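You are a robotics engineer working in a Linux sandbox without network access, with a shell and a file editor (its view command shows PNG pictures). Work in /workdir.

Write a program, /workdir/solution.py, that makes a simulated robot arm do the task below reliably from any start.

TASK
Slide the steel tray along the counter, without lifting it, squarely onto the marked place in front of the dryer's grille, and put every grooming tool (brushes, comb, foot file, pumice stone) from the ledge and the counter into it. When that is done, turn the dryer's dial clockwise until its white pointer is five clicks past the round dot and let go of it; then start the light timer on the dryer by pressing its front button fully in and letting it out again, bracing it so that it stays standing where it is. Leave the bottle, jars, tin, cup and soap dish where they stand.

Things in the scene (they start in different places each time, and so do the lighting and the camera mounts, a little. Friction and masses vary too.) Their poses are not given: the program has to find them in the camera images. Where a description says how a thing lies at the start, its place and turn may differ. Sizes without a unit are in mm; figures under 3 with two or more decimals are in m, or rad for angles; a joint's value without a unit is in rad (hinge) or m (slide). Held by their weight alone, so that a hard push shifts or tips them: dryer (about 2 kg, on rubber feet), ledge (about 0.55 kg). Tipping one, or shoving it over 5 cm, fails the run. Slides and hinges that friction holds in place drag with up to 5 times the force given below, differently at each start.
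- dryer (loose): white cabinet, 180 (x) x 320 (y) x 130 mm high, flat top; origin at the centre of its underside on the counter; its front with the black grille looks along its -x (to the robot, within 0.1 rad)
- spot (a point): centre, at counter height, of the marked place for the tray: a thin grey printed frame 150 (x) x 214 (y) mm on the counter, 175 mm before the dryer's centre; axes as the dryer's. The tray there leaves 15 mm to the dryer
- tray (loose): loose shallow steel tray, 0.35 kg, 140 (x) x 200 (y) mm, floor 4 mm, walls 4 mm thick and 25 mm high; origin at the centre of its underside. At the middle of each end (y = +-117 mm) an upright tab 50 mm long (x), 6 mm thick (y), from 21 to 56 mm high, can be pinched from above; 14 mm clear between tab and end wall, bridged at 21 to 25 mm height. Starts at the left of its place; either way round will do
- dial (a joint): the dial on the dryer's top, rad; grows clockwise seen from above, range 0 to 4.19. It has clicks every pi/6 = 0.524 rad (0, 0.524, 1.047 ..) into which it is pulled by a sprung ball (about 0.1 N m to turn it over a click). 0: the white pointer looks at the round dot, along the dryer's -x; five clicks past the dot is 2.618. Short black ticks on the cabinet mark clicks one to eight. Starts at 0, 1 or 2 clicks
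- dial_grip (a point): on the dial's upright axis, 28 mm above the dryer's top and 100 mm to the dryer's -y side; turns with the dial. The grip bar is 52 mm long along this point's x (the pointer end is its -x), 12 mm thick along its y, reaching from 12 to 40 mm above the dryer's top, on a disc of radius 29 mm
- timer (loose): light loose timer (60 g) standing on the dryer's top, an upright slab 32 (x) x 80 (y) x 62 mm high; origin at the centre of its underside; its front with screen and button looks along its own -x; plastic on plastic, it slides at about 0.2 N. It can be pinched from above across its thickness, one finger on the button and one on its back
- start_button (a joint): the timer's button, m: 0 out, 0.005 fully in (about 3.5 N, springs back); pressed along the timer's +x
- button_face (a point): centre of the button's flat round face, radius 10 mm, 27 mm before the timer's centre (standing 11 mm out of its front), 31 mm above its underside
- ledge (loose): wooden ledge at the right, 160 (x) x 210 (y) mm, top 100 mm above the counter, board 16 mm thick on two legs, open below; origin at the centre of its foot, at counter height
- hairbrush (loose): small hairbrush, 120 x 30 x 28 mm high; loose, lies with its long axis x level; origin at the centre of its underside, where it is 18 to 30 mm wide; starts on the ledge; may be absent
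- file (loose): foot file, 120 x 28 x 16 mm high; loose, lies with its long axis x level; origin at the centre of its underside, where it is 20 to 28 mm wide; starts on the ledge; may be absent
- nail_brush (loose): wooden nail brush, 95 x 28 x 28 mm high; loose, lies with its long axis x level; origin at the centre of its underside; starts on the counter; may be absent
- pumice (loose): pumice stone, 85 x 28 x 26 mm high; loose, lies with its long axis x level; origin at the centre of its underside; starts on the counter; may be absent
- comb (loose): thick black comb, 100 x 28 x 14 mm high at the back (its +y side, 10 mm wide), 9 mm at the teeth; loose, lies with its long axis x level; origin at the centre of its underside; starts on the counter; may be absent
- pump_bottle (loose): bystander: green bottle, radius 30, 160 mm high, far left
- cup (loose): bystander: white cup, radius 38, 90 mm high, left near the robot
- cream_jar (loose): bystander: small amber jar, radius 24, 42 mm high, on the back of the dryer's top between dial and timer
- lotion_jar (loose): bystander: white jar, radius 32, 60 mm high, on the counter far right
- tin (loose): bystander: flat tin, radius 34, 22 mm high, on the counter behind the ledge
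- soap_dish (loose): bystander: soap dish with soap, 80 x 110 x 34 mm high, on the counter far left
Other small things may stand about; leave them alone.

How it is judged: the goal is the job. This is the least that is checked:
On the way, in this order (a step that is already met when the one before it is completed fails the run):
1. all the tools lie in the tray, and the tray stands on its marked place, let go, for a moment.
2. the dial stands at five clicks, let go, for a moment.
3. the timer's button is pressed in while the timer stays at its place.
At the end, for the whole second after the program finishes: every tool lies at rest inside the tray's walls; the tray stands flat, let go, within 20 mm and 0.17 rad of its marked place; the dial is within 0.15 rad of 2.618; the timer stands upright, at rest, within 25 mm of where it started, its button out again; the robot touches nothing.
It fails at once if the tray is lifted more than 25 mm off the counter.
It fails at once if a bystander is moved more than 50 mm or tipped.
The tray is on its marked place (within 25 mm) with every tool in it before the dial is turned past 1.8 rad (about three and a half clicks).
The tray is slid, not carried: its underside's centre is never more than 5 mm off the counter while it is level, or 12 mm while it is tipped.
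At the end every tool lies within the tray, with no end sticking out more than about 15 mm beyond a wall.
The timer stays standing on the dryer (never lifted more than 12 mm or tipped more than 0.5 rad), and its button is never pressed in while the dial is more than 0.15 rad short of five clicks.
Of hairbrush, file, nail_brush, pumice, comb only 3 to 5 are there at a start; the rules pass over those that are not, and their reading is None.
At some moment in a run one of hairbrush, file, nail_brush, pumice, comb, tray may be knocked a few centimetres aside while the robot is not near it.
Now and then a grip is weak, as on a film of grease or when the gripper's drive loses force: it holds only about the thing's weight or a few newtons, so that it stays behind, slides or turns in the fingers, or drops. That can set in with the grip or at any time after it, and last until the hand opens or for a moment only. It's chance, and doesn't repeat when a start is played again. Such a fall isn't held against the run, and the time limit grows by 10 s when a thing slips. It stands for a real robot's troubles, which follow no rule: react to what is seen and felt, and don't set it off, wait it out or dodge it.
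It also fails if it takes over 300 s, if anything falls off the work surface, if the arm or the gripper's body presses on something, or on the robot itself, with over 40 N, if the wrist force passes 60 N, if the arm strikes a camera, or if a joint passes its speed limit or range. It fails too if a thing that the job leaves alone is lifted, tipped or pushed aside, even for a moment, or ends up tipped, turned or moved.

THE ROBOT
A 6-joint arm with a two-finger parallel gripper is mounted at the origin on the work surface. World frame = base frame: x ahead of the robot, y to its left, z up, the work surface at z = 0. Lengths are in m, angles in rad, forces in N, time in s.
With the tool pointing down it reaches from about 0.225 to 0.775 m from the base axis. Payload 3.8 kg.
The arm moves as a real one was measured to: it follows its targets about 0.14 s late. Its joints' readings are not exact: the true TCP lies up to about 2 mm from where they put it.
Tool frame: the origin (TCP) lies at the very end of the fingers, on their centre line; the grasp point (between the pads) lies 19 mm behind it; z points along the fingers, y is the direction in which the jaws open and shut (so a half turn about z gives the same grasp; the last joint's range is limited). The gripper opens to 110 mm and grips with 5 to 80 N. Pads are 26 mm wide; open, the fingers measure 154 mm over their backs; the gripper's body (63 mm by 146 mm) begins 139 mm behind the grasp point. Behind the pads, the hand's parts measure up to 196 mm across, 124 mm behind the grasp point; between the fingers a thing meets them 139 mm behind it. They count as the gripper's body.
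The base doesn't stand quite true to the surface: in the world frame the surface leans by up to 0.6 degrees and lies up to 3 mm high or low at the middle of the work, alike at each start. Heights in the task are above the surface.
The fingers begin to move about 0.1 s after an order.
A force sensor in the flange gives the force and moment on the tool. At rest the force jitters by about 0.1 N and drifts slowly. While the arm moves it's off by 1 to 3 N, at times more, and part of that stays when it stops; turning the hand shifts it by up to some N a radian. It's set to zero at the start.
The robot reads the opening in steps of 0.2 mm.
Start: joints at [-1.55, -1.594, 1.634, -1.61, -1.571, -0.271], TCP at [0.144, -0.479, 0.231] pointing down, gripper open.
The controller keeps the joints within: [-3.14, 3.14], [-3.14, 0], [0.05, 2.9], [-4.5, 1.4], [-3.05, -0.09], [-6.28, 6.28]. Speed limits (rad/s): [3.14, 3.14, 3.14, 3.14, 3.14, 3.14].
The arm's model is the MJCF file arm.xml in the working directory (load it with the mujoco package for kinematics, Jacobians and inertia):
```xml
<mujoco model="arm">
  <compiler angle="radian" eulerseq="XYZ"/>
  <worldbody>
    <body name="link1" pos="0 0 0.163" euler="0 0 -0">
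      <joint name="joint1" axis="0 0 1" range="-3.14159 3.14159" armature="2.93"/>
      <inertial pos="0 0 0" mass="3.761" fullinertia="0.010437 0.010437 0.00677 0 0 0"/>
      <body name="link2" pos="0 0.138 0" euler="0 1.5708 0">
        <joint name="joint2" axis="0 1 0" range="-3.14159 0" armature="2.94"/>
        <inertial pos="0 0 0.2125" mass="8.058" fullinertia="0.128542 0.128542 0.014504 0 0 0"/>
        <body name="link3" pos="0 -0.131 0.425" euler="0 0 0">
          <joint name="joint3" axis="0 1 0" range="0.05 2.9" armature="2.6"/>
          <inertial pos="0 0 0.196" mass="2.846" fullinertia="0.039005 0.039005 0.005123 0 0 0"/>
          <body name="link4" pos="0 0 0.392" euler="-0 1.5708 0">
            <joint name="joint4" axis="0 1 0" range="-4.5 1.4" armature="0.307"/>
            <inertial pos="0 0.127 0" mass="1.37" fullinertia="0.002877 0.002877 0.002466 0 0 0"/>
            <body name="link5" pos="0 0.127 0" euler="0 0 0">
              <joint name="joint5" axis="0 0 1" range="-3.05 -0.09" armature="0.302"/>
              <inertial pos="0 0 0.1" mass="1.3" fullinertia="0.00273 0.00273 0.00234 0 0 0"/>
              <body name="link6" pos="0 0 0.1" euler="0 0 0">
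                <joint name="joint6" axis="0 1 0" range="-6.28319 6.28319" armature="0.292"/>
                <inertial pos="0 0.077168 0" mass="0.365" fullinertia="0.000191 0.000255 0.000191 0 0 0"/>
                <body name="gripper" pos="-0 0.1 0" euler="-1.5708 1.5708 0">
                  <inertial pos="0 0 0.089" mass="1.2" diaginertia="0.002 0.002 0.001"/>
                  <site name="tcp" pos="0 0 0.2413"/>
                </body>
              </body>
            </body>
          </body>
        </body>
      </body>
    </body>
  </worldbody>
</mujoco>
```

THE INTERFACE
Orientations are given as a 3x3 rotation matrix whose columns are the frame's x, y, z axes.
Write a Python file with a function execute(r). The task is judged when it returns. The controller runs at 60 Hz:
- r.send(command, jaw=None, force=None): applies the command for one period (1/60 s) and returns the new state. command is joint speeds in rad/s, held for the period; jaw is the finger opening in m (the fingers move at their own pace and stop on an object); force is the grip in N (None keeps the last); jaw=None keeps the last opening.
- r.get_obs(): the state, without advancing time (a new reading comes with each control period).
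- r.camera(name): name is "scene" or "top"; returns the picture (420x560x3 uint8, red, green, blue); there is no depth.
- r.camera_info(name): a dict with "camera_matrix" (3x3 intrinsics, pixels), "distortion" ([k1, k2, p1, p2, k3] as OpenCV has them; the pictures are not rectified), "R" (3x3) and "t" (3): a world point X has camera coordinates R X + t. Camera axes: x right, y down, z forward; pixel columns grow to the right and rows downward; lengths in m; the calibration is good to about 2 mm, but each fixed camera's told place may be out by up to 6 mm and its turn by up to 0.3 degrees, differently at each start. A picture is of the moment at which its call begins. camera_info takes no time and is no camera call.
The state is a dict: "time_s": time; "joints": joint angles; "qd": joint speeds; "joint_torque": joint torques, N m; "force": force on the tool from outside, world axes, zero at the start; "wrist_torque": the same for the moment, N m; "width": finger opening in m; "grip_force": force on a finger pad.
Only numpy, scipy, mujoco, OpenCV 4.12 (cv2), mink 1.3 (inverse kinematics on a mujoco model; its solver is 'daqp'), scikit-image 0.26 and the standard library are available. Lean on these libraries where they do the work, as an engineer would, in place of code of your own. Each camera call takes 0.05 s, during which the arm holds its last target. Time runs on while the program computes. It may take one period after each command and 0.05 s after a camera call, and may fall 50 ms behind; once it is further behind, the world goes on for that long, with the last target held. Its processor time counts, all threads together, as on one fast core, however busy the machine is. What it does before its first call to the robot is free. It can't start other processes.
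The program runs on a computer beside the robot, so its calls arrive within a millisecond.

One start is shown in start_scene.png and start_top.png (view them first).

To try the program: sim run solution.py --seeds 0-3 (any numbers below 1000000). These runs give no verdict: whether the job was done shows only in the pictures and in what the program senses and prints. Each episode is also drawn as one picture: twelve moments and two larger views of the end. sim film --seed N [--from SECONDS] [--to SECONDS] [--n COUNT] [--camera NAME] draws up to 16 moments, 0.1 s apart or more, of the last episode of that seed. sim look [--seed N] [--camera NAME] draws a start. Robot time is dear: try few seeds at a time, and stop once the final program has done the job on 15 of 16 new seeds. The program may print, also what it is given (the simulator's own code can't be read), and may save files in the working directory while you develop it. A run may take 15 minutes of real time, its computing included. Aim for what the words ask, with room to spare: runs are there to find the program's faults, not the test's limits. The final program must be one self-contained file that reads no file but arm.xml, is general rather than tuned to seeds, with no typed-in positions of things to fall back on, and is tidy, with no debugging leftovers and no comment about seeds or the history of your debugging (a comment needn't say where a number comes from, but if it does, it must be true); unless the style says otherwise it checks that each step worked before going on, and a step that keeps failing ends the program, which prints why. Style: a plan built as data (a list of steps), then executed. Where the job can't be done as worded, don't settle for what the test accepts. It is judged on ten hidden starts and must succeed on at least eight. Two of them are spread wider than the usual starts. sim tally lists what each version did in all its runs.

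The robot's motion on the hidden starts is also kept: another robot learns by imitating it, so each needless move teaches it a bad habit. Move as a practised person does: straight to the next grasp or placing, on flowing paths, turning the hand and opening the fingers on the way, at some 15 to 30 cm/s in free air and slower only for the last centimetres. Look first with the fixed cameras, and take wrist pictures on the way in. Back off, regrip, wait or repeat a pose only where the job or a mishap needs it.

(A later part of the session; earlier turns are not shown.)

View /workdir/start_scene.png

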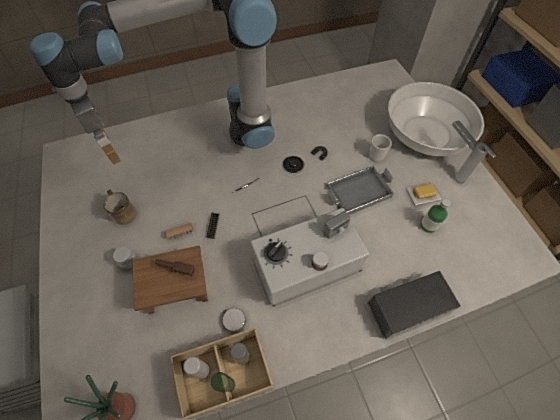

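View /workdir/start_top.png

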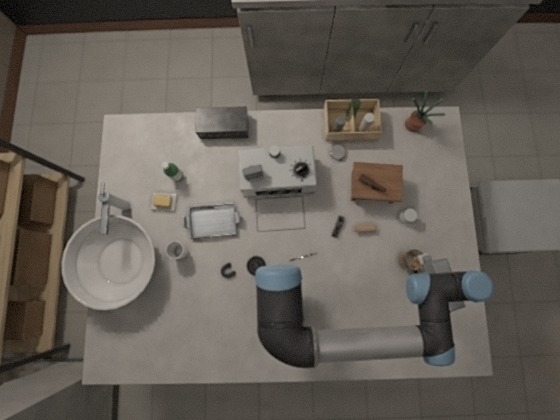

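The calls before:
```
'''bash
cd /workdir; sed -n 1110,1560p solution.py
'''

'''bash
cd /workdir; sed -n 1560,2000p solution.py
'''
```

```text

# --------------------------------------------------------------------------------------- the arm

def hand_pose(position, yaw, pitch=0.0, roll=0.0):
    return np.r_[position, yaw, pitch, roll]


def hand_rotation(pose):
    return Rotation.from_euler("ZYX", pose[..., 3:]).as_matrix() * [1, -1, -1]


def path_lengths(path):
    steps = np.diff(path, axis=0) * [1, 1, 1, *[TURN_RADIUS] * 3]
    return np.r_[0, np.cumsum(np.linalg.norm(steps, axis=1))]


def resample(path, along, at):
    return np.array([np.interp(at, along, column) for column in path.T]).T


def timed(path, speed, creep):
    """A path as one pose per control period, slow in its last `creep` metres."""
    along = path_lengths(path)
    if along[-1] < 1e-4:
        return path[-1:]
    s = np.linspace(0, along[-1], max(int(along[-1] / 0.001), 8))
    ds = s[1]
    bend = np.linalg.norm(np.gradient(np.gradient(
        gaussian_filter1d(resample(path, along, s)[:, :3], 3, axis=0, mode="nearest"),
        ds, axis=0), ds, axis=0), axis=1)
    bend[:12] = bend[-12:] = 0
    limit = np.where(s > s[-1] - creep, CREEP, speed) ** 2  # on the square of the speed
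    limit = np.minimum(limit, 1.5 * ACCELERATION / (bend + 1e-6))
    limit[[0, -1]] = 0
    gain = 2 * ACCELERATION * s
    v = np.sqrt(np.minimum(np.minimum.accumulate(limit - gain) + gain,
                           np.minimum.accumulate((limit + gain)[::-1])[::-1] - gain).clip(0))
    t = np.r_[0, np.cumsum(2 * ds / (v[1:] + v[:-1]))]
    progress = np.interp(np.arange(-2 * DT, t[-1] + 3 * DT, DT), t, s)
    progress = gaussian_filter1d(progress, 2, mode="nearest")
    progress = (progress - progress[0]) / (progress[-1] - progress[0]) * s[-1]
    return resample(path, along, progress[1:])


class Arm:
    """The robot, commanded by hand poses."""
    BALL = np.array([d / np.linalg.norm(d) for d in product((-1, 0, 1), repeat=3) if any(d)])

    def __init__(self, robot):
        self.robot = robot
        self.model = mujoco.MjModel.from_xml_path("arm.xml")
        self.model.body_pos[1] = LEVEL_R.T @ (self.model.body_pos[1] - LEVEL_T)
        self.model.body_quat[1] = mink.SO3.from_matrix(LEVEL_R.T).wxyz
        self.target, self.probe = mink.Configuration(self.model), mink.Configuration(self.model)
        self.task = mink.FrameTask("tcp", "site", position_cost=1.0, orientation_cost=0.3)
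        self.limits = [mink.ConfigurationLimit(self.model)]
        self.state = robot.get_obs()
        self.target.update(self.state["joints"])
        position, R, self.jaw = self.hand()
        self.pose = np.r_[position, Rotation.from_matrix(R * [1, -1, -1]).as_euler("ZYX")]
        self.grip = TOOL_GRIP
        self.zeroed_R, self.normal, self.moment = R, 0.3 * np.eye(3), np.zeros(3)
        self.force = np.zeros(3)

    @property
    def width(self):
        return self.state["width"]

    def read_force(self, free):
        """Take off the sensor's offset, which turns with the hand; it is learnt in free air."""
        turned, reading = self.hand()[1] - self.zeroed_R, self.state["force"]
        self.force = reading - turned @ np.linalg.solve(self.normal, self.moment)
        if free and np.linalg.norm(self.force) < TOUCH_FORCE:
            self.normal += turned.T @ turned
            self.moment += turned.T @ reading

    def hand(self, joints=None):
        """Where the hand is by the joints' readings: position, rotation and opening."""
        self.probe.update(self.state["joints"] if joints is None else joints)
        data = self.probe.data
        return data.site_xpos[0].copy(), data.site_xmat[0].reshape(3, 3).copy(), self.width

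    def hulls(self, joints=None):
        """Convex pieces that enclose the arm and the hand."""
        hulls = [hull.mean(0) + (hull - hull.mean(0)) * 1.15
                 for hull in hand_hulls(*self.hand(joints))]
        links, turns = self.probe.data.xpos, self.probe.data.xmat
        elbow = links[2] + 0.425 * turns[2].reshape(3, 3)[:, 2]
        chain = [*links[:3], elbow, *links[3:]]
        radii = (0.085, 0.085, 0.08, 0.08, 0.07, 0.07, 0.065, 0.055)
        return hulls + [np.vstack([a + radius * self.BALL, b + radius * self.BALL])
                        for a, b, radius in zip(chain, chain[1:], radii)]

    def solve(self, configuration, pose, rounds):
        self.task.set_target(mink.SE3.from_rotation_and_translation(
            mink.SO3.from_matrix(hand_rotation(pose)), pose[:3]))
        for _ in range(rounds):
            speeds = mink.solve_ik(configuration, [self.task], DT, "daqp", 1e-6, limits=self.limits)
            configuration.integrate_inplace(speeds / max(1, np.abs(speeds).max() * DT / 0.4), DT)
        return configuration.q

    def joints_for(self, pose):
        self.probe.update(self.target.q)
        return self.solve(self.probe, pose, 8)

    def step(self, pose=None, free=False):
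        """Send the hand towards a pose for one period."""
        self.pose = self.pose if pose is None else np.array(pose)
        before = self.target.q
        speeds = (self.solve(self.target, self.pose, 1) - before) / DT
        speeds /= max(1, np.abs(speeds).max() / 2.7)
        self.target.update(before + speeds * DT)
        self.state = self.robot.send(speeds, jaw=self.jaw, force=self.grip)
        self.read_force(free)

    def wait(self, seconds, until=lambda: False):
        for _ in range(round(seconds / DT)):
            if until():
                break
            self.step()

    def follow(self, path, speed=CRUISE, creep=0.0, watch=None, most_drag=np.inf):
        """Follow a path of hand poses; True if it ended early by touching something.

        watch is called with the length still to go; if it raises, the hand is stopped first.
        most_drag: the level force that counts as a touch if it lasts.
        """
        poses = timed(path, speed, creep)
        left = path_lengths(poses)[-1] - path_lengths(poses)
        bump = max(BUMP_FORCE, np.linalg.norm(self.force) + TOUCH_FORCE)
        calm, rest, drag = None, self.force[:2], np.zeros(2)
        for i, pose in enumerate(poses):
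            self.step(pose, free=speed == CRUISE and 0.04 < left[i] < left[0] - 0.04)
            force = self.force
            if calm is None and left[i] < creep:
                calm = force
            touched_down = calm is not None and force[2] - calm[2] > TOUCH_FORCE
            drag += (force[:2] - rest - drag) / 4
            if touched_down or np.linalg.norm(force) > bump or np.linalg.norm(drag) > most_drag:
                self.recoil(poses[max(i - 9, 0)], force)
                return True
            try:
                if watch:
                    watch(left[i])
            except StepFailed:
                braking = i + np.cumsum(np.linspace(1, 0, 14))
                for slower in resample(poses, np.arange(len(poses)), braking):
                    self.step(slower)
                raise
        return False

    def recoil(self, pose, force):
        """Take the target back to where the lagging hand is, and a little away from the contact."""
        goal = np.r_[self.hand()[0] + 0.0015 * force / np.linalg.norm(force), pose[3:]]
        for _ in range(3):
            self.step(goal)
        self.wait(0.15)

    def start_closing(self, grip):
        self.jaw, self.grip = 0.0, grip
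        self.step()

    def wait_for_grip(self, each_period=None):
        """Wait until the fingers have stopped closing."""
        widths = []
        while len(widths) < 60:
            widths.append(self.width)
            pressing = self.state["grip_force"] > 0.7 * self.grip or len(widths) > 30
            if pressing and len(widths) > 3 and abs(widths[-4] - widths[-1]) < 0.0003:
                break
            self.step(each_period() if each_period else None)

    def move_fingers(self, width, speed, grip):
        """Take the fingers gently from where they are to an opening."""
        self.grip = grip
        periods = int(abs(width - self.width) / speed / DT) + 2
        for jaw in np.linspace(self.width, width, periods):
            self.jaw = jaw
            self.step()

    def let_go(self, gap):
        """Open the fingers by a gap."""
        self.jaw = min(self.width + gap, 0.11)
        half_open = self.jaw - gap / 2
        self.wait(0.6, until=lambda: self.width > half_open and self.state["grip_force"] < 1)


# -------------------------------------------------------------------------------------- planning

def hand_points(width, spacing):
    """Points on the fingers and the body, in the frame of the hand."""
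    heights = np.r_[np.arange(0, 0.147, spacing), 0.147]
    backs = np.interp(heights, FINGER_HEIGHTS, FINGER_THICKNESS)
    across = (-1, 0, 1) if spacing < 0.015 else (-1, 1)
    finger = np.array([(k * FINGER_HALF_WIDTH, width / 2 + y, -h) for h, back in zip(heights, backs)
                       for k in across for y in ((0, back) if h < 0.07 else (back,))])
    body = list(product((-0.032, 0.032), np.linspace(-0.073, 0.073, 5), (-0.158,)))
    return np.vstack([finger, finger * [1, -1, 1], body])


def body_points(shape):
    """Points on the long edges and the middle lines of a thing, in its own frame."""
    return np.vstack([list(product(np.linspace(x0, x1, 5), (y0, 0, y1), (z0, z0 + 0.004, z1)))
                      for (x0, y0, z0), (x1, y1, z1) in zip(shape.low, shape.high)])


def placed(poses, points):
    """Points of the hand's frame in the world, for each of some hand poses."""
    poses = np.atleast_2d(poses)
    return points @ hand_rotation(poses).transpose(0, 2, 1) + poses[:, None, :3]


def clearance(points, things, most=0.03):
    """For each set of points (one set per row), the room to the nearest thing, up to `most`."""
    room = np.full(len(points), most)
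    for thing in things:
        doubt = DOUBT.get(thing.name, 0)
        near = points[..., 2] < thing.z + thing.shape.height + most + doubt
        reach = thing.shape.radius + most + doubt
        near &= ((points[..., :2] - thing.pose[:2]) ** 2).sum(-1) < reach ** 2
        if near.any():
            np.minimum.at(room, np.nonzero(near)[0], thing.distance(points[near]) - doubt)
    return room


def nearest_yaw(yaw, now):
    """Of the hand's yaws that give the same grasp, the nearest one that the wrist has room for."""
    options = yaw % np.pi + np.pi * np.arange(3)
    options = options[(options > 0.6) & (options < 6.6)]
    return options[np.abs(options - now).argmin()]


def curve(start, goal, leads, handles, aside):
    """A path that leaves and comes in straight along the fingers, with a Bezier arc between.

    leads: the lengths of the straight ends; handles: how far the arc swings out beyond each.
    """
    ends, backs = np.array([start[:3], goal[:3]]), -hand_rotation(np.array([start, goal]))[:, :, 2]
    out, into = ends + backs * np.c_[leads]
    rise, fall = ends + backs * np.c_[np.add(leads, handles)]
    u = np.linspace(0, 1, 50)[:, None]
    arc = (1 - u) ** 3 * out + 3 * u * (1 - u) * ((1 - u) * rise + u * fall) + u ** 3 * into
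    arc += aside * (4 * u * (1 - u)) ** 2
    share = np.r_[0, np.cumsum(np.linalg.norm(np.diff(arc, axis=0), axis=1))][:, None]
    share /= share[-1]
    angles = start[3:] + (goal[3:] - start[3:]) * share ** 2 * (3 - 2 * share)
    return np.vstack([start, np.hstack([arc, angles]), goal])


def route(start, goal, points, obstacles, leads):
    """The shortest of a family of arcs that keeps points of the hand clear of the obstacles."""
    line = goal[:3] - start[:3]
    span = np.linalg.norm(line[:2])
    across = np.array([-line[1], line[0], 0]) / (span + 1e-6)
    across *= -np.sign(across @ (start[:3] + goal[:3]))  # towards the robot
    least = np.where(np.array(leads) > 0.01, np.clip(0.3 * span, 0.01, 0.07), 0.005)
    swings = np.array(list(product((0, 0.04, 0.09, 0.16, 0.26), repeat=2)))
    options = []
    for swing, aside in product(swings, (0, 0.03, 0.07)):
        path = curve(start, goal, leads + 0.2 * swing, least + swing, aside * across)
        along = path_lengths(path)
        options.append((along[-1] + 0.7 * aside, along, path))
    best, best_cost = None, np.inf
    for cost, along, path in sorted(options, key=lambda option: option[0]):
        if cost > best_cost:
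            break
        s = np.linspace(min(leads[0], 0.03), along[-1] - leads[1], 26)
        wanted = np.minimum(0.02, 0.005 + 0.3 * np.minimum(s - s[0], s[-1] - s))
        room = clearance(placed(resample(path, along, s), points), obstacles, 0.02)
        cost += 5 * np.maximum(wanted - room, 0).sum() + 100 * np.maximum(-room, 0).sum()
        if cost < best_cost:
            best, best_cost = path, cost
    return best


@dataclass
class Grasp:
    """A pinch across a tool."""
    pose: np.ndarray  # of the hand
    opening: float
    room: float


def plan_grasp(tool, obstacles, yaw_now):
    """The plainest pinch across a tool that leaves the hand room, or else the roomiest."""
    width, tall = 2 * tool.shape.half[1], tool.shape.height > 0.02
    shifts = PINCH_AT.get(tool.name, (0, -0.012, 0.012, -0.024, 0.024, -0.032, 0.032))
    tilts = [(0, 0)] + [tilt for angle in (-0.12, 0.12, -0.24, 0.24, -0.36, 0.36)
                        for tilt in ((angle, 0), (0, angle)) if tall or abs(tilt[1]) < 0.3]
    yaw = nearest_yaw(tool.pose[2], yaw_now)

    def effort(option):
        shift, gap, (pitch, roll) = option
        tilt = 3 * abs(pitch) + (5 if tall else 15) * abs(roll)  # a roll lifts one fingertip
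        return 25 * abs(shift - shifts[0]) + 45 * (0.028 - gap) + tilt

    best = None
    for option in sorted(product(shifts, (0.028, 0.018, 0.01), tilts), key=effort):
        shift, gap, (pitch, roll) = option
        opening = width + gap
        lowest_corner = opening / 2 * abs(np.sin(roll)) + FINGER_HALF_WIDTH * abs(np.sin(pitch))
        tips = max(0.009 if tall else 0.003, lowest_corner + 0.002)
        pose = hand_pose(tool.to_world([shift, 0, tips]), yaw, pitch, roll)
        pose[:2] += hand_rotation(pose)[:2, 2] * max(tool.shape.height / 2 - tips, 0)
        points = np.maximum(placed(pose, hand_points(opening, 0.009)), [-9, -9, tool.z + 0.009])
        room = clearance(points, obstacles)[0]
        merit = min(room, 0.005) - 0.001 * effort(option)
        if best is None or merit > best[0]:
            best = merit, Grasp(pose, opening, room)
        if room >= 0.005:
            break
    return best[1]


def tray_slots(names):
    """Each tool's place across the tray, from the right. A full tray leaves the fingers least room,
    so there the flat tools, which go in before their neighbours, lie between the tall ones."""
    if len(names) == len(TOOLS):
        names = ("hairbrush", "file", "pumice", "comb", "nail_brush")
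    widths = np.array([2 * SHAPES[name].half[1] for name in names])
    gaps = np.r_[1.25, np.ones(len(names) - 1), 1.25]
    gaps *= (2 * TRAY_INSIDE[1] - widths.sum()) / gaps.sum()
    return dict(zip(names, np.cumsum(gaps[:-1] + widths) - widths / 2 - TRAY_INSIDE[1]))


def plan_descent(laid, goal):
    """The hand's poses from above the tray's rim down to a goal, at which the tool is laid.

    A tool that only just fits goes in head first and is then drawn clear of the other wall.
    """
    if TRAY_INSIDE[0] - laid.shape.half[0] > 0.012:
        return np.array([goal + [0, 0, 0.024, 0, 0, 0], goal])
    grip, facing = laid.to_local(goal[:3]), np.cos(laid.pose[2] - goal[3])
    # Towards the head, up, and tilt (head down).
    stages = np.array([(-0.004, 0.030, 0.14), (-0.004, 0.023, 0.14), (0.003, 0.016, 0.14),
                       (0.003, 0.011, 0.11), (0.001, 0.0, 0.0)])
    stages = resample(stages, np.arange(len(stages)), np.linspace(0, len(stages) - 1, 25))
    stages[1:-1] = gaussian_filter1d(stages, 1.2, axis=0, mode="nearest")[1:-1]
    return np.array([
        hand_pose(laid.to_world(Rotation.from_rotvec([0, tilt, 0]).apply(grip) + [ahead, 0, up]),
                  goal[3], goal[4] + facing * tilt) for ahead, up, tilt in stages])


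def gap_to_tray(poses, things):
    """For each of some poses of the tray, the room between its walls and the nearest thing."""
    gaps = np.full(len(poses), np.inf)
    for thing in things:
        outline = thing.shape.parts[0][0]
        if thing.name in ("dryer", "ledge", *TOOLS):
            outline = np.vstack([rectangle(*thing.shape.half, 9)[0], thing.shape.corners])[:, :2]
        x, y = (thing.to_world(np.c_[outline, 0 * outline[:, 0]])[:, :2] - poses[:, None, :2]).T
        cos, sin = np.cos(poses[:, 2]), np.sin(poses[:, 2])
        beyond = np.abs([cos * x + sin * y, cos * y - sin * x]).T - SHAPES["tray_walls"].half
        gap = np.linalg.norm(beyond.clip(0), axis=-1) + np.minimum(beyond.max(-1), 0)
        gaps = np.minimum(gaps, gap.min(1) - DOUBT.get(thing.name, 0))
    return gaps


def plan_slide(scene, margin):
    """The tray's poses on its way to the marked place: the straightest Bezier curve that keeps a
    margin to the things that must stay put, and if it can to the loose tools."""
    start, goal = scene["tray"].pose, scene.spot.pose
    change = np.r_[goal[:2] - start[:2], wrap(goal[2] - start[2], np.pi)]
    standing = [thing for thing in scene.others("tray") if thing.z == 0]
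    fixed = [thing for thing in standing if thing.name not in TOOLS]
    loose = [thing for thing in standing if thing.name in TOOLS]
    tips = np.array([corner for corner in SHAPES["tray"].corners if not 0 < corner[2] < 0.05])
    u = np.linspace(0, 1, 60)[:, None]

    def curve_for(bends):
        """bends: how far the two inner control points lie from those of the straight way."""
        first, second = np.outer([1 / 3, 2 / 3], change) + bends.reshape(2, 3) / [1, 1, 0.1]
        return start + 3 * u * (1 - u) * ((1 - u) * first + u * second) + u ** 3 * change

    def cost(bends):
        poses = curve_for(bends)[np.r_[0:6, 6:59:3, 59]]
        corners = np.array([Thing("tray", pose).to_world(tips) for pose in poses])
        room = np.minimum(gap_to_tray(poses, fixed), clearance(corners, fixed, margin))
        from_ends = np.linalg.norm(poses[:, None, :2] - [start[:2], goal[:2]], axis=-1)
        wanted = np.minimum(margin, (room[[0, -1]] - 0.001 + 0.25 * from_ends).min(1))
        return (np.linalg.norm(bends) + 40 * max((wanted - room).max(), 0)
                + 12 * np.clip(0.006 - gap_to_tray(poses, loose).min(), 0, 0.012))

    best = np.zeros(6)
    if cost(best) > 0:
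        options = np.array([(out, early * -change[1], 0, into, late * change[1], 0)
                            for out, early, into, late in product(
                                (0.02, -0.02, -0.06), (0, 0.33, -0.3), (0, -0.04), (0, 0.3))])
        best = best_of(lambda many: -np.array([cost(bends) for bends in many]),
                       np.vstack([best, options]), [0.01, 0.02, 0.005] * 2, 120)
    return curve_for(best)


# --------------------------------------------------------------------------------------- the job

class Job:
    """The steps of the job, and what they share: the arm, the cameras and the scene."""

    def __init__(self, robot):
        self.robot, self.arm, self.scene = robot, Arm(robot), Scene()
        self.cameras = {name: Camera(robot.camera_info(name), blur)
                        for name, blur in CAMERA_BLUR.items()}
        self.lost = {}  # tools whose pose is unknown, with the point near which they must be
        self.last_held = None  # where the fingers last pressed on a tool
        self.tray_doubtful = False
        self.slide_unchecked = False  # until the tray has been seen in full after a slide
        self.slide_margin = SLIDE_MARGIN
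        self.slots = {}

    # Looking

    def look(self, names=("scene", "top"), shots=1, held=None):
        """Views from some cameras. held: points of the tool in the hand, in the hand's frame."""
        hulls = self.arm.hulls() + ([] if held is None else list(placed(self.arm.pose, held)))
        pictures = [[self.robot.camera(name) for _ in range(shots)] for name in names]
        return [View(self.cameras[name], np.mean(shot, axis=0, dtype=np.float32), hulls)
                for name, shot in zip(names, pictures)]

    def survey(self):
        self.scene.survey(self.look(shots=2), self.arm.hand())
        if len(self.scene.tools) < 3:
            raise StepFailed(f"three or more tools must be there, but {self.scene.tools} are seen")
        self.slots = tray_slots(self.scene.tools)

    def shown(self, points, joints=None, things=()):
        """For each camera, the share of some points that neither the arm nor the things hide."""
        hulls = self.arm.hulls(joints) + [hull for thing in things for hull in thing.hulls()]
        return {name: 1 - sample(camera.mask(hulls), camera.project(points[None])).mean()
                for name, camera in self.cameras.items()}

    def last_glance(self, name, path, held):
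        """A watch for a path, which checks on the way in that a thing is still in its place."""
        thing, along = self.scene[name], path_lengths(path)
        points = thing.to_world(body_points(thing.shape))
        tall = [other for other in self.scene.surroundings(thing)
                if other.z + other.shape.height > thing.z + 0.055]
        plan = []
        for left in (0.09, 0.14, 0.2, 0.28):
            pose = resample(path, along, along[-1] - left - 0.03)
            shown = self.shown(points, self.arm.joints_for(pose), tall)
            if max(shown.values()) > (0.5 if name == "tray" else 0.75):
                plan = [(left, max(shown, key=shown.get))] if left < along[-1] else []
                break

        def watch(left):
            if plan and left < plan[0][0]:
                if self.scene.seems_moved(name, self.look([plan.pop()[1]], held=held)):
                    self.doubt(name)
                    raise StepFailed(f"the {name} seems to have moved")

        return watch
```

```text
        return watch

    def doubt(self, name):
        if name == "tray":
            self.tray_doubtful = True
        else:
            self.lost[name] = self.scene[name].origin

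    def stand_back(self, point, reach, held=None):
        """Move the hand no further than needed for the cameras to see the place round a point."""
        area = grid(area_round(point, reach), reach / 2.01, point[2]).reshape(-1, 3)
        now, bearing = self.arm.pose, np.arctan2(point[1], point[0])
        height = max(now[2], 0.15) + 0.05
        options = [hand_pose(rot(bearing + turn) @ [radius, 0, height], now[3])
                   for turn in (-0.85, -0.6, -0.35, 0.35, 0.6, 0.85) for radius in (0.36, 0.5, 0.62)
                   if abs(bearing + turn) < 0.9]

        def merit(pose):
            shown = self.shown(area, self.arm.joints_for(pose))
            return shown["top"] + 0.5 * shown["scene"] - np.linalg.norm(pose[:3] - now[:3])

        hand = placed(now, hand_points(self.arm.width, 0.012))
        if clearance(hand, self.scene.others())[0] > 0.02:
            options.append(now)
        goal = max(options, key=merit)
        if goal is not now:
            self.travel(goal, self.arm.jaw if held is None else self.arm.width, 0.001, held=held)
            self.arm.wait(0.15)

    def relocate(self, name):
        """Find a lost tool again: with the hand where it is, or else from further back."""
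        scene, near = self.scene, self.lost[name]
        scene.things.pop(name, None)
        if not scene.find_again(name, self.look(), near, 0.1, is_tool):
            self.stand_back(near, 0.12)
            views = self.look(shots=2)
            if scene.seems_moved("tray", views):
                scene.find_tray(views)
            if not (scene.find_again(name, views, near, 0.12, is_tool)
                    or scene.find_by_change(name, views, near, 0.14)
                    or scene.find_again(name, views, near, 0.12, may_be_tool)
                    or scene.find_again(name, views, near, 0.25, is_tool)):
                scene.assume_in_tray(name, near)
        del self.lost[name]

    def relocate_tray(self, held=None):
        views = self.look(held=held)
        if not self.scene.find_tray(views):
            self.stand_back(self.scene["tray"].origin, 0.13, held)
            views = self.look(held=held)
            if not self.scene.find_tray(views):
                raise StepFailed("the tray cannot be found")
        self.tray_doubtful = False
        self.scene.track_in_tray(views)

    def check_tray(self, views):
        """Update the poses of the tray and of the tools in it, as far as the views allow."""
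        scene = self.scene
        if scene.seems_moved("tray", views):
            self.tray_doubtful = not scene.find_tray(views)
        elif self.slide_unchecked and min(scene.in_sight("tray", view) for view in views) > 0.85:
            self.slide_unchecked = not scene.find_tray(views)
        if not self.tray_doubtful:
            scene.track_in_tray(views)

    def undone(self):
        """The steps needed to have all the tools in the tray and the tray on its place."""
        steps = [stow_step(name) for name in self.slots
                 if name in self.lost or not self.scene.in_tray(name)]
        if self.tray_doubtful or not self.scene.tray_on_spot():
            steps.append(SLIDE_STEP)
        return steps

    # Moving

    def plan_travel(self, goal, opening, lead_in, held=None):
        """(path, lead_out): an arc to a pose, and how far it first backs straight out."""
        arm = self.arm
        points = hand_points(max(opening, min(arm.width, 0.06)), 0.021)
        if held is not None:
            points = np.vstack([points, held])

        def is_clear(lead):
            room = clearance(placed(arm.pose, points) + [0, 0, lead], self.scene.others())[0]
            return arm.pose[2] + lead > 0.02 and room > (0.004 if lead > 0.01 else 0.02)

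        lead_out = next(filter(is_clear, (0.001, 0.015, 0.025, 0.035)), 0.05)
        return route(arm.pose, goal, points, self.scene.others(), (lead_out, lead_in)), lead_out

    def travel(self, goal, opening, lead_in, creep=0.0, held=None, check=None):
        """Go to a pose in one arc, setting the fingers on the way; True if it ended by a touch.

        goal: one pose, or several to be passed in turn at the arc's end; held: points of the tool
        in the hand; check: the thing to glance at on the way in.
        """
        arm, goal = self.arm, np.atleast_2d(goal)
        path, lead_out = self.plan_travel(goal[0], opening, lead_in, held)
        path = np.vstack([path, goal[1:]])
        length = path_lengths(path)[-1]
        glance = self.last_glance(check, path, held) if check else None

        def watch(left):
            if held is not None and arm.width < 0.006:
                raise StepFailed("the tool slipped out of the fingers")
            if held is not None and arm.state["grip_force"] > 0.5:
                self.last_held = arm.hand()[0]
            if held is None and length - left > min(lead_out + 0.03, length / 2):
                arm.jaw = opening
            if glance:
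                glance(left)

        return arm.follow(path, CRUISE, creep, watch)

    def reach(self, goal, opening, lead_in, creep, check):
        """Bring the open fingers round a thing."""
        if self.travel(goal, opening, lead_in, creep, check=check) and \
                np.linalg.norm(self.arm.pose[:3] - goal[:3]) > 0.005:
            if check:
                self.doubt(check)
            self.rise(0.04)
            raise StepFailed("the hand met something on its way")

    def rise(self, height):
        goal = self.arm.pose - np.r_[height * hand_rotation(self.arm.pose)[:, 2], 0, 0, 0]
        self.arm.follow(np.array([self.arm.pose, goal]))

    # The steps

    def slide_tray(self):
        arm, scene = self.arm, self.scene
        if self.tray_doubtful:
            self.relocate_tray()
        if scene.tray_on_spot():
            return
        poses, opening = plan_slide(scene, self.slide_margin), 0.04

        def hand_path(side):
            yaw = nearest_yaw(poses[0, 2], arm.pose[3]) - poses[0, 2]
            tab = [0, side * TAB_Y, 0.034]
            return np.array([hand_pose(Thing("tray", pose).to_world(tab), pose[2] + yaw)
                             for pose in poses])

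        def merit(path):
            fixed = [thing for thing in scene.others("tray") if thing.z != TRAY_FLOOR]
            room = clearance(placed(path[::3], hand_points(opening, 0.012)), fixed, 0.008).min()
            return room - 0.005 * np.linalg.norm(path[0, :3] - arm.pose[:3])

        path = max(map(hand_path, (-1, 1)), key=merit)
        self.reach(path[0], opening, 0.03, 0.015, "tray")
        arm.move_fingers(0.0, 0.15, TRAY_GRIP)
        arm.wait_for_grip()
        if not 0.002 < arm.width < TAB_THICKNESS + 0.002:
            arm.let_go(0.03)
            self.doubt("tray")
            raise StepFailed("the fingers did not close on the tray's tab")
        states = []
        blocked = arm.follow(path, SLIDE_SPEED, watch=lambda _: states.append(arm.state),
                             most_drag=SLIDE_DRAG)
        arm.wait(0.1)
        held = all(0.002 < state["width"] < TAB_THICKNESS and state["grip_force"] > TRAY_GRIP / 4
                   for state in states)
        arm.let_go(0.02)
        scene.move_tray(poses[np.linalg.norm(path[:, :3] - arm.pose[:3], axis=1).argmin()])
        self.slide_unchecked = True
        if blocked:
            self.slide_margin += SLIDE_MARGIN
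        if blocked or not held:
            self.doubt("tray")
            self.relocate_tray()
        else:
            scene.remember("tray", self.look())
        if not scene.tray_on_spot():
            raise StepFailed("the tray did not reach its place")

    def stow(self, name):
        """Pick a tool up and lay it in the tray."""
        arm, scene = self.arm, self.scene
        if name in self.lost:
            self.relocate(name)
        if scene.in_tray(name, overhang=0.0) and not self.in_the_way(name):
            return
        tool = scene[name]
        grasp = plan_grasp(tool, scene.others(name), arm.pose[3])
        self.reach(grasp.pose, grasp.opening, 0.03, tool.shape.height - 0.003, name)
        arm.start_closing(COMB_GRIP if name == "comb" else TOOL_GRIP)
        views = self.look()
        self.check_tray(views)
        scene.update_backdrops(views)
        arm.wait_for_grip()
        self.last_held = tool.origin
        try:
            if not 0.008 < arm.width < 2 * tool.shape.half[1] + 0.007:
                raise StepFailed(f"the fingers did not close on the {name}")
            del scene.things[name]
            self.carry_to_tray(tool, grasp)
        except StepFailed:
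            scene.things.pop(name, None)
            self.lost[name] = np.r_[self.last_held[:2], tool.z]
            arm.jaw = grasp.opening
            raise

    def in_the_way(self, name):
        """Whether a tool in the tray lies on the slot of one that is still to come."""
        tool, tray = self.scene[name], self.scene["tray"]
        leftward = rot(wrap(tray.pose[2], np.pi))[:, 1]
        across = (tool.to_world(tool.shape.corners) - tray.origin) @ leftward
        return any(across.min() - 0.017 < slot < across.max() + 0.017
                   for other, slot in self.slots.items()
                   if other != name and not self.scene.in_tray(other))

    def carry_to_tray(self, tool, grasp):
        arm, scene = self.arm, self.scene
        upright = grasp.pose * [1, 1, 1, 1, 1, 0]
        shift, _, tips = tool.to_local(grasp.pose[:3])
        upright[:3] = tool.to_world([shift, 0, tips])
        held = (tool.to_world(body_points(tool.shape)) - upright[:3]) @ hand_rotation(upright)
        gap = 0.006 if len(self.slots) == len(TOOLS) else 0.009
        for _ in range(TRIES):
            if self.tray_doubtful:
                self.relocate_tray(held)
            laid, goal = self.plan_laying(tool, upright, held, gap)
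            descent = plan_descent(laid, goal)
            try:
                self.travel(descent, arm.width, 0.006, path_lengths(descent)[-1], held, "tray")
                break
            except StepFailed:
                if not self.tray_doubtful:
                    raise
        arm.wait(0.08)
        short = np.linalg.norm(arm.pose[:3] - descent[-1, :3])
        if short > 0.05:
            raise StepFailed(f"the {tool.name} met something on its way")
        arm.let_go(gap)
        scene.things[tool.name] = laid
        if short > 0.008:
            raise StepFailed(f"the {tool.name} touched down too early")

    def plan_laying(self, tool, upright, held, gap):
        """(tool, hand pose): the free place in the tray that is nearest the tool's own slot."""
        tray = self.scene["tray"]
        axes, grip = rot(wrap(tray.pose[2], np.pi)), tool.to_local(upright[:3])
        points = np.vstack([hand_points(self.arm.width + gap, 0.006), held])
        nearest = nearest_yaw(tray.pose[2], upright[3])
        shifts = sorted(np.arange(-0.078, 0.079, 0.003) - self.slots[tool.name], key=abs)
        options, best = [0.0] + shifts, None
        for yaw, shift in product((nearest, nearest + np.pi * np.sign(np.pi - nearest)), options):
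            pose = np.r_[(tray.origin + axes[:, 1] * (self.slots[tool.name] + shift))[:2],
                         tool.pose[2] + yaw - upright[3]]
            laid = Thing(tool.name, pose, TRAY_FLOOR)
            goal = hand_pose(laid.to_world(grip + [0, 0, 0.0022]), yaw, upright[4])
            room = clearance(placed(goal, points), self.scene.others(), 0.005)[0]
            merit = min(room, -0.001) - 0.03 * abs(shift) - 0.001 * (yaw != nearest)
            if best is None or merit > best[0]:
                best = merit, laid, goal
            if room >= -0.001:
                break
        return best[1:]

    def turn_dial(self):
        arm, scene = self.arm, self.scene
        if self.undone():
            raise StepFailed("the tray is not ready", self.undone())
        if scene.clicks is None:
            self.read_dial()
        if scene.clicks == TARGET_CLICKS:
            return
        dial = scene["dial"]
        goal = hand_pose(dial.origin + [0, 0, 0.017], nearest_yaw(dial.pose[2], arm.pose[3]))
        try:
            self.reach(goal, 0.04, 0.03, 0.015, None)
        except StepFailed:
            scene.clicks = None  # the bar may stand otherwise than was read
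            raise
        self.check_tray(self.look())
        if self.undone():
            raise StepFailed("the tray is not ready", self.undone())

        rest, offset = arm.force[:2], np.zeros(6)

        def yielding(pose):
            """The pose, given way sideways so that the hand turns about the dial's own axis."""
            push = arm.force[:2] - rest
            offset[:2] += 0.0006 * DT * push * ramp(np.linalg.norm(push), 1.0, 3.0)
            return pose + offset

        arm.move_fingers(DIAL_BAR - 0.004, 0.08, LIGHT_GRIP)
        arm.wait_for_grip(lambda: yielding(goal))
        arm.jaw, arm.grip = 0.0, DIAL_GRIP
        turned = goal - [0, 0, 0, (TARGET_CLICKS - scene.clicks) * CLICK, 0, 0]
        scene.clicks, holding = None, True
        for pose in [*timed(np.array([goal, turned]), 1.3 * TURN_RADIUS, 0), *[turned] * 9]:
            arm.step(yielding(pose))
            holding = 0.008 < arm.width < DIAL_BAR + 0.009 and np.linalg.norm(arm.force) < 30
            if not holding:
                break
        arm.let_go(0.02)
        dial.pose = dial.pose + [0, 0, arm.pose[3] - goal[3]]
        if not holding:
            raise StepFailed("the dial did not follow the fingers")

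    def read_dial(self):
        """Read the dial's setting; unless it is plainly right, again with the hand out of view."""
        scene = self.scene
        scene.clicks, scene.things["dial"] = scene.read_dial(scene["dial"], self.look())
        if scene.clicks != TARGET_CLICKS:
            self.stand_back(scene["dial"].origin, 0.04)
            scene.clicks, scene.things["dial"] = scene.read_dial(scene["dial"], self.look())
        if scene.clicks is None:
            raise StepFailed("the dial cannot be seen")

    def start_timer(self):
        """Pinch the timer between its button and its back, so that the finger behind braces it."""
        arm, scene = self.arm, self.scene
        timer = scene["timer"]
        yaw = nearest_yaw(timer.pose[2] + np.pi / 2, arm.pose[3])

        def pinch(option):
            opening, along, tips = option
            pose = hand_pose(timer.to_world([(0.032 - TIMER_FREE) / 2, along, tips]), yaw)
            room = clearance(placed(pose, hand_points(opening, 0.006)), scene.others("timer"))[0]
            merit = min(room, (opening - TIMER_FREE) / 2) - 0.2 * abs(along) - 0.15 * tips
            return merit, pose, opening

        options = product((0.08, 0.072, 0.064, 0.058, 0.053), (0, -0.007, 0.007), (0.014, 0.021))
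        _, goal, opening = max(map(pinch, options), key=lambda result: result[0])
        if np.linalg.norm(arm.pose[:3] - goal[:3]) > 0.002:
            self.reach(goal, opening, 0.052, 0.02, None)
        self.read_dial()
        if scene.clicks != TARGET_CLICKS:
            raise StepFailed(f"the dial stands at {scene.clicks} clicks", [DIAL_STEP])
        if np.linalg.norm(arm.pose[:3] - goal[:3]) > 0.002:
            self.reach(goal, opening, 0.052, 0.02, None)
        arm.move_fingers(TIMER_PRESSED - 0.006, 0.09, BUTTON_GRIP)
        arm.start_closing(BUTTON_GRIP)
        arm.wait_for_grip()
        arm.wait(0.2)
        pinched, force = arm.width, arm.state["grip_force"]
        arm.move_fingers(TIMER_FREE + 0.006, 0.07, BUTTON_GRIP)
        arm.jaw = opening
        arm.wait(0.2)
        if not (TIMER_PRESSED - 0.003 < pinched < TIMER_PRESSED and force > BUTTON_GRIP / 2):
            raise StepFailed(f"the button did not go in ({pinched * 1000:.1f} mm at {force:.1f} N)")

    def withdraw(self):
        """Take the hand away and make sure that all is as it should be."""
        self.stand_back(self.scene.spot.origin, 0.12)
        views = self.look()
        self.check_tray(views)
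        if self.undone():
            raise StepFailed("the tray was disturbed", self.undone())
        timer = self.scene["timer"]
        result = self.scene.refine(timer, views)
        if result and (result.share < 0.2 or result.thing.offset_from(timer)[0] > 0.02):
            raise StepFailed("the timer no longer stands at its place")


# -------------------------------------------------------------------------------------- the plan

@dataclass(frozen=True)
class Step:
    label: str
    action: Callable
    arguments: tuple = ()


def stow_step(name):
    return Step(f"put the {name} in the tray", Job.stow, (name,))


SLIDE_STEP = Step("slide the tray onto its place", Job.slide_tray)
DIAL_STEP = Step("turn the dial to five clicks", Job.turn_dial)
TIMER_STEP = Step("start the timer", Job.start_timer)
WITHDRAW_STEP = Step("withdraw and check", Job.withdraw)


def make_plan(scene):
    """The job as a list of steps. Tools that lie in the tray's way go in before it is slid."""
    slide = plan_slide(scene, SLIDE_MARGIN)
    first = [name for name in scene.tools
             if scene[name].z == 0 and gap_to_tray(slide, [scene[name]]).min() < -0.003]
    later = [name for name in scene.tools if name not in first]
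    return [*map(stow_step, first), SLIDE_STEP, *map(stow_step, later),
            DIAL_STEP, TIMER_STEP, WITHDRAW_STEP]


def execute(r):
    job = Job(r)
    try:
        job.survey()
    except StepFailed as failure:
        print(f"Giving up before starting: {failure}.")
        return
    plan, failures = make_plan(job.scene), Counter()
    while plan:
        step = plan[0]
        try:
            step.action(job, *step.arguments)
        except StepFailed as failure:
            failures[step] += 1
            print(f"{job.arm.state['time_s']:5.1f} s  could not {step.label}: {failure}")
            if failures[step] >= TRIES:
                print(f"Giving up after {TRIES} tries to {step.label}.")
                return
            plan = failure.first_do + plan
        else:
            print(f"{job.arm.state['time_s']:5.1f} s  done: {step.label}")
            plan.pop(0)
```

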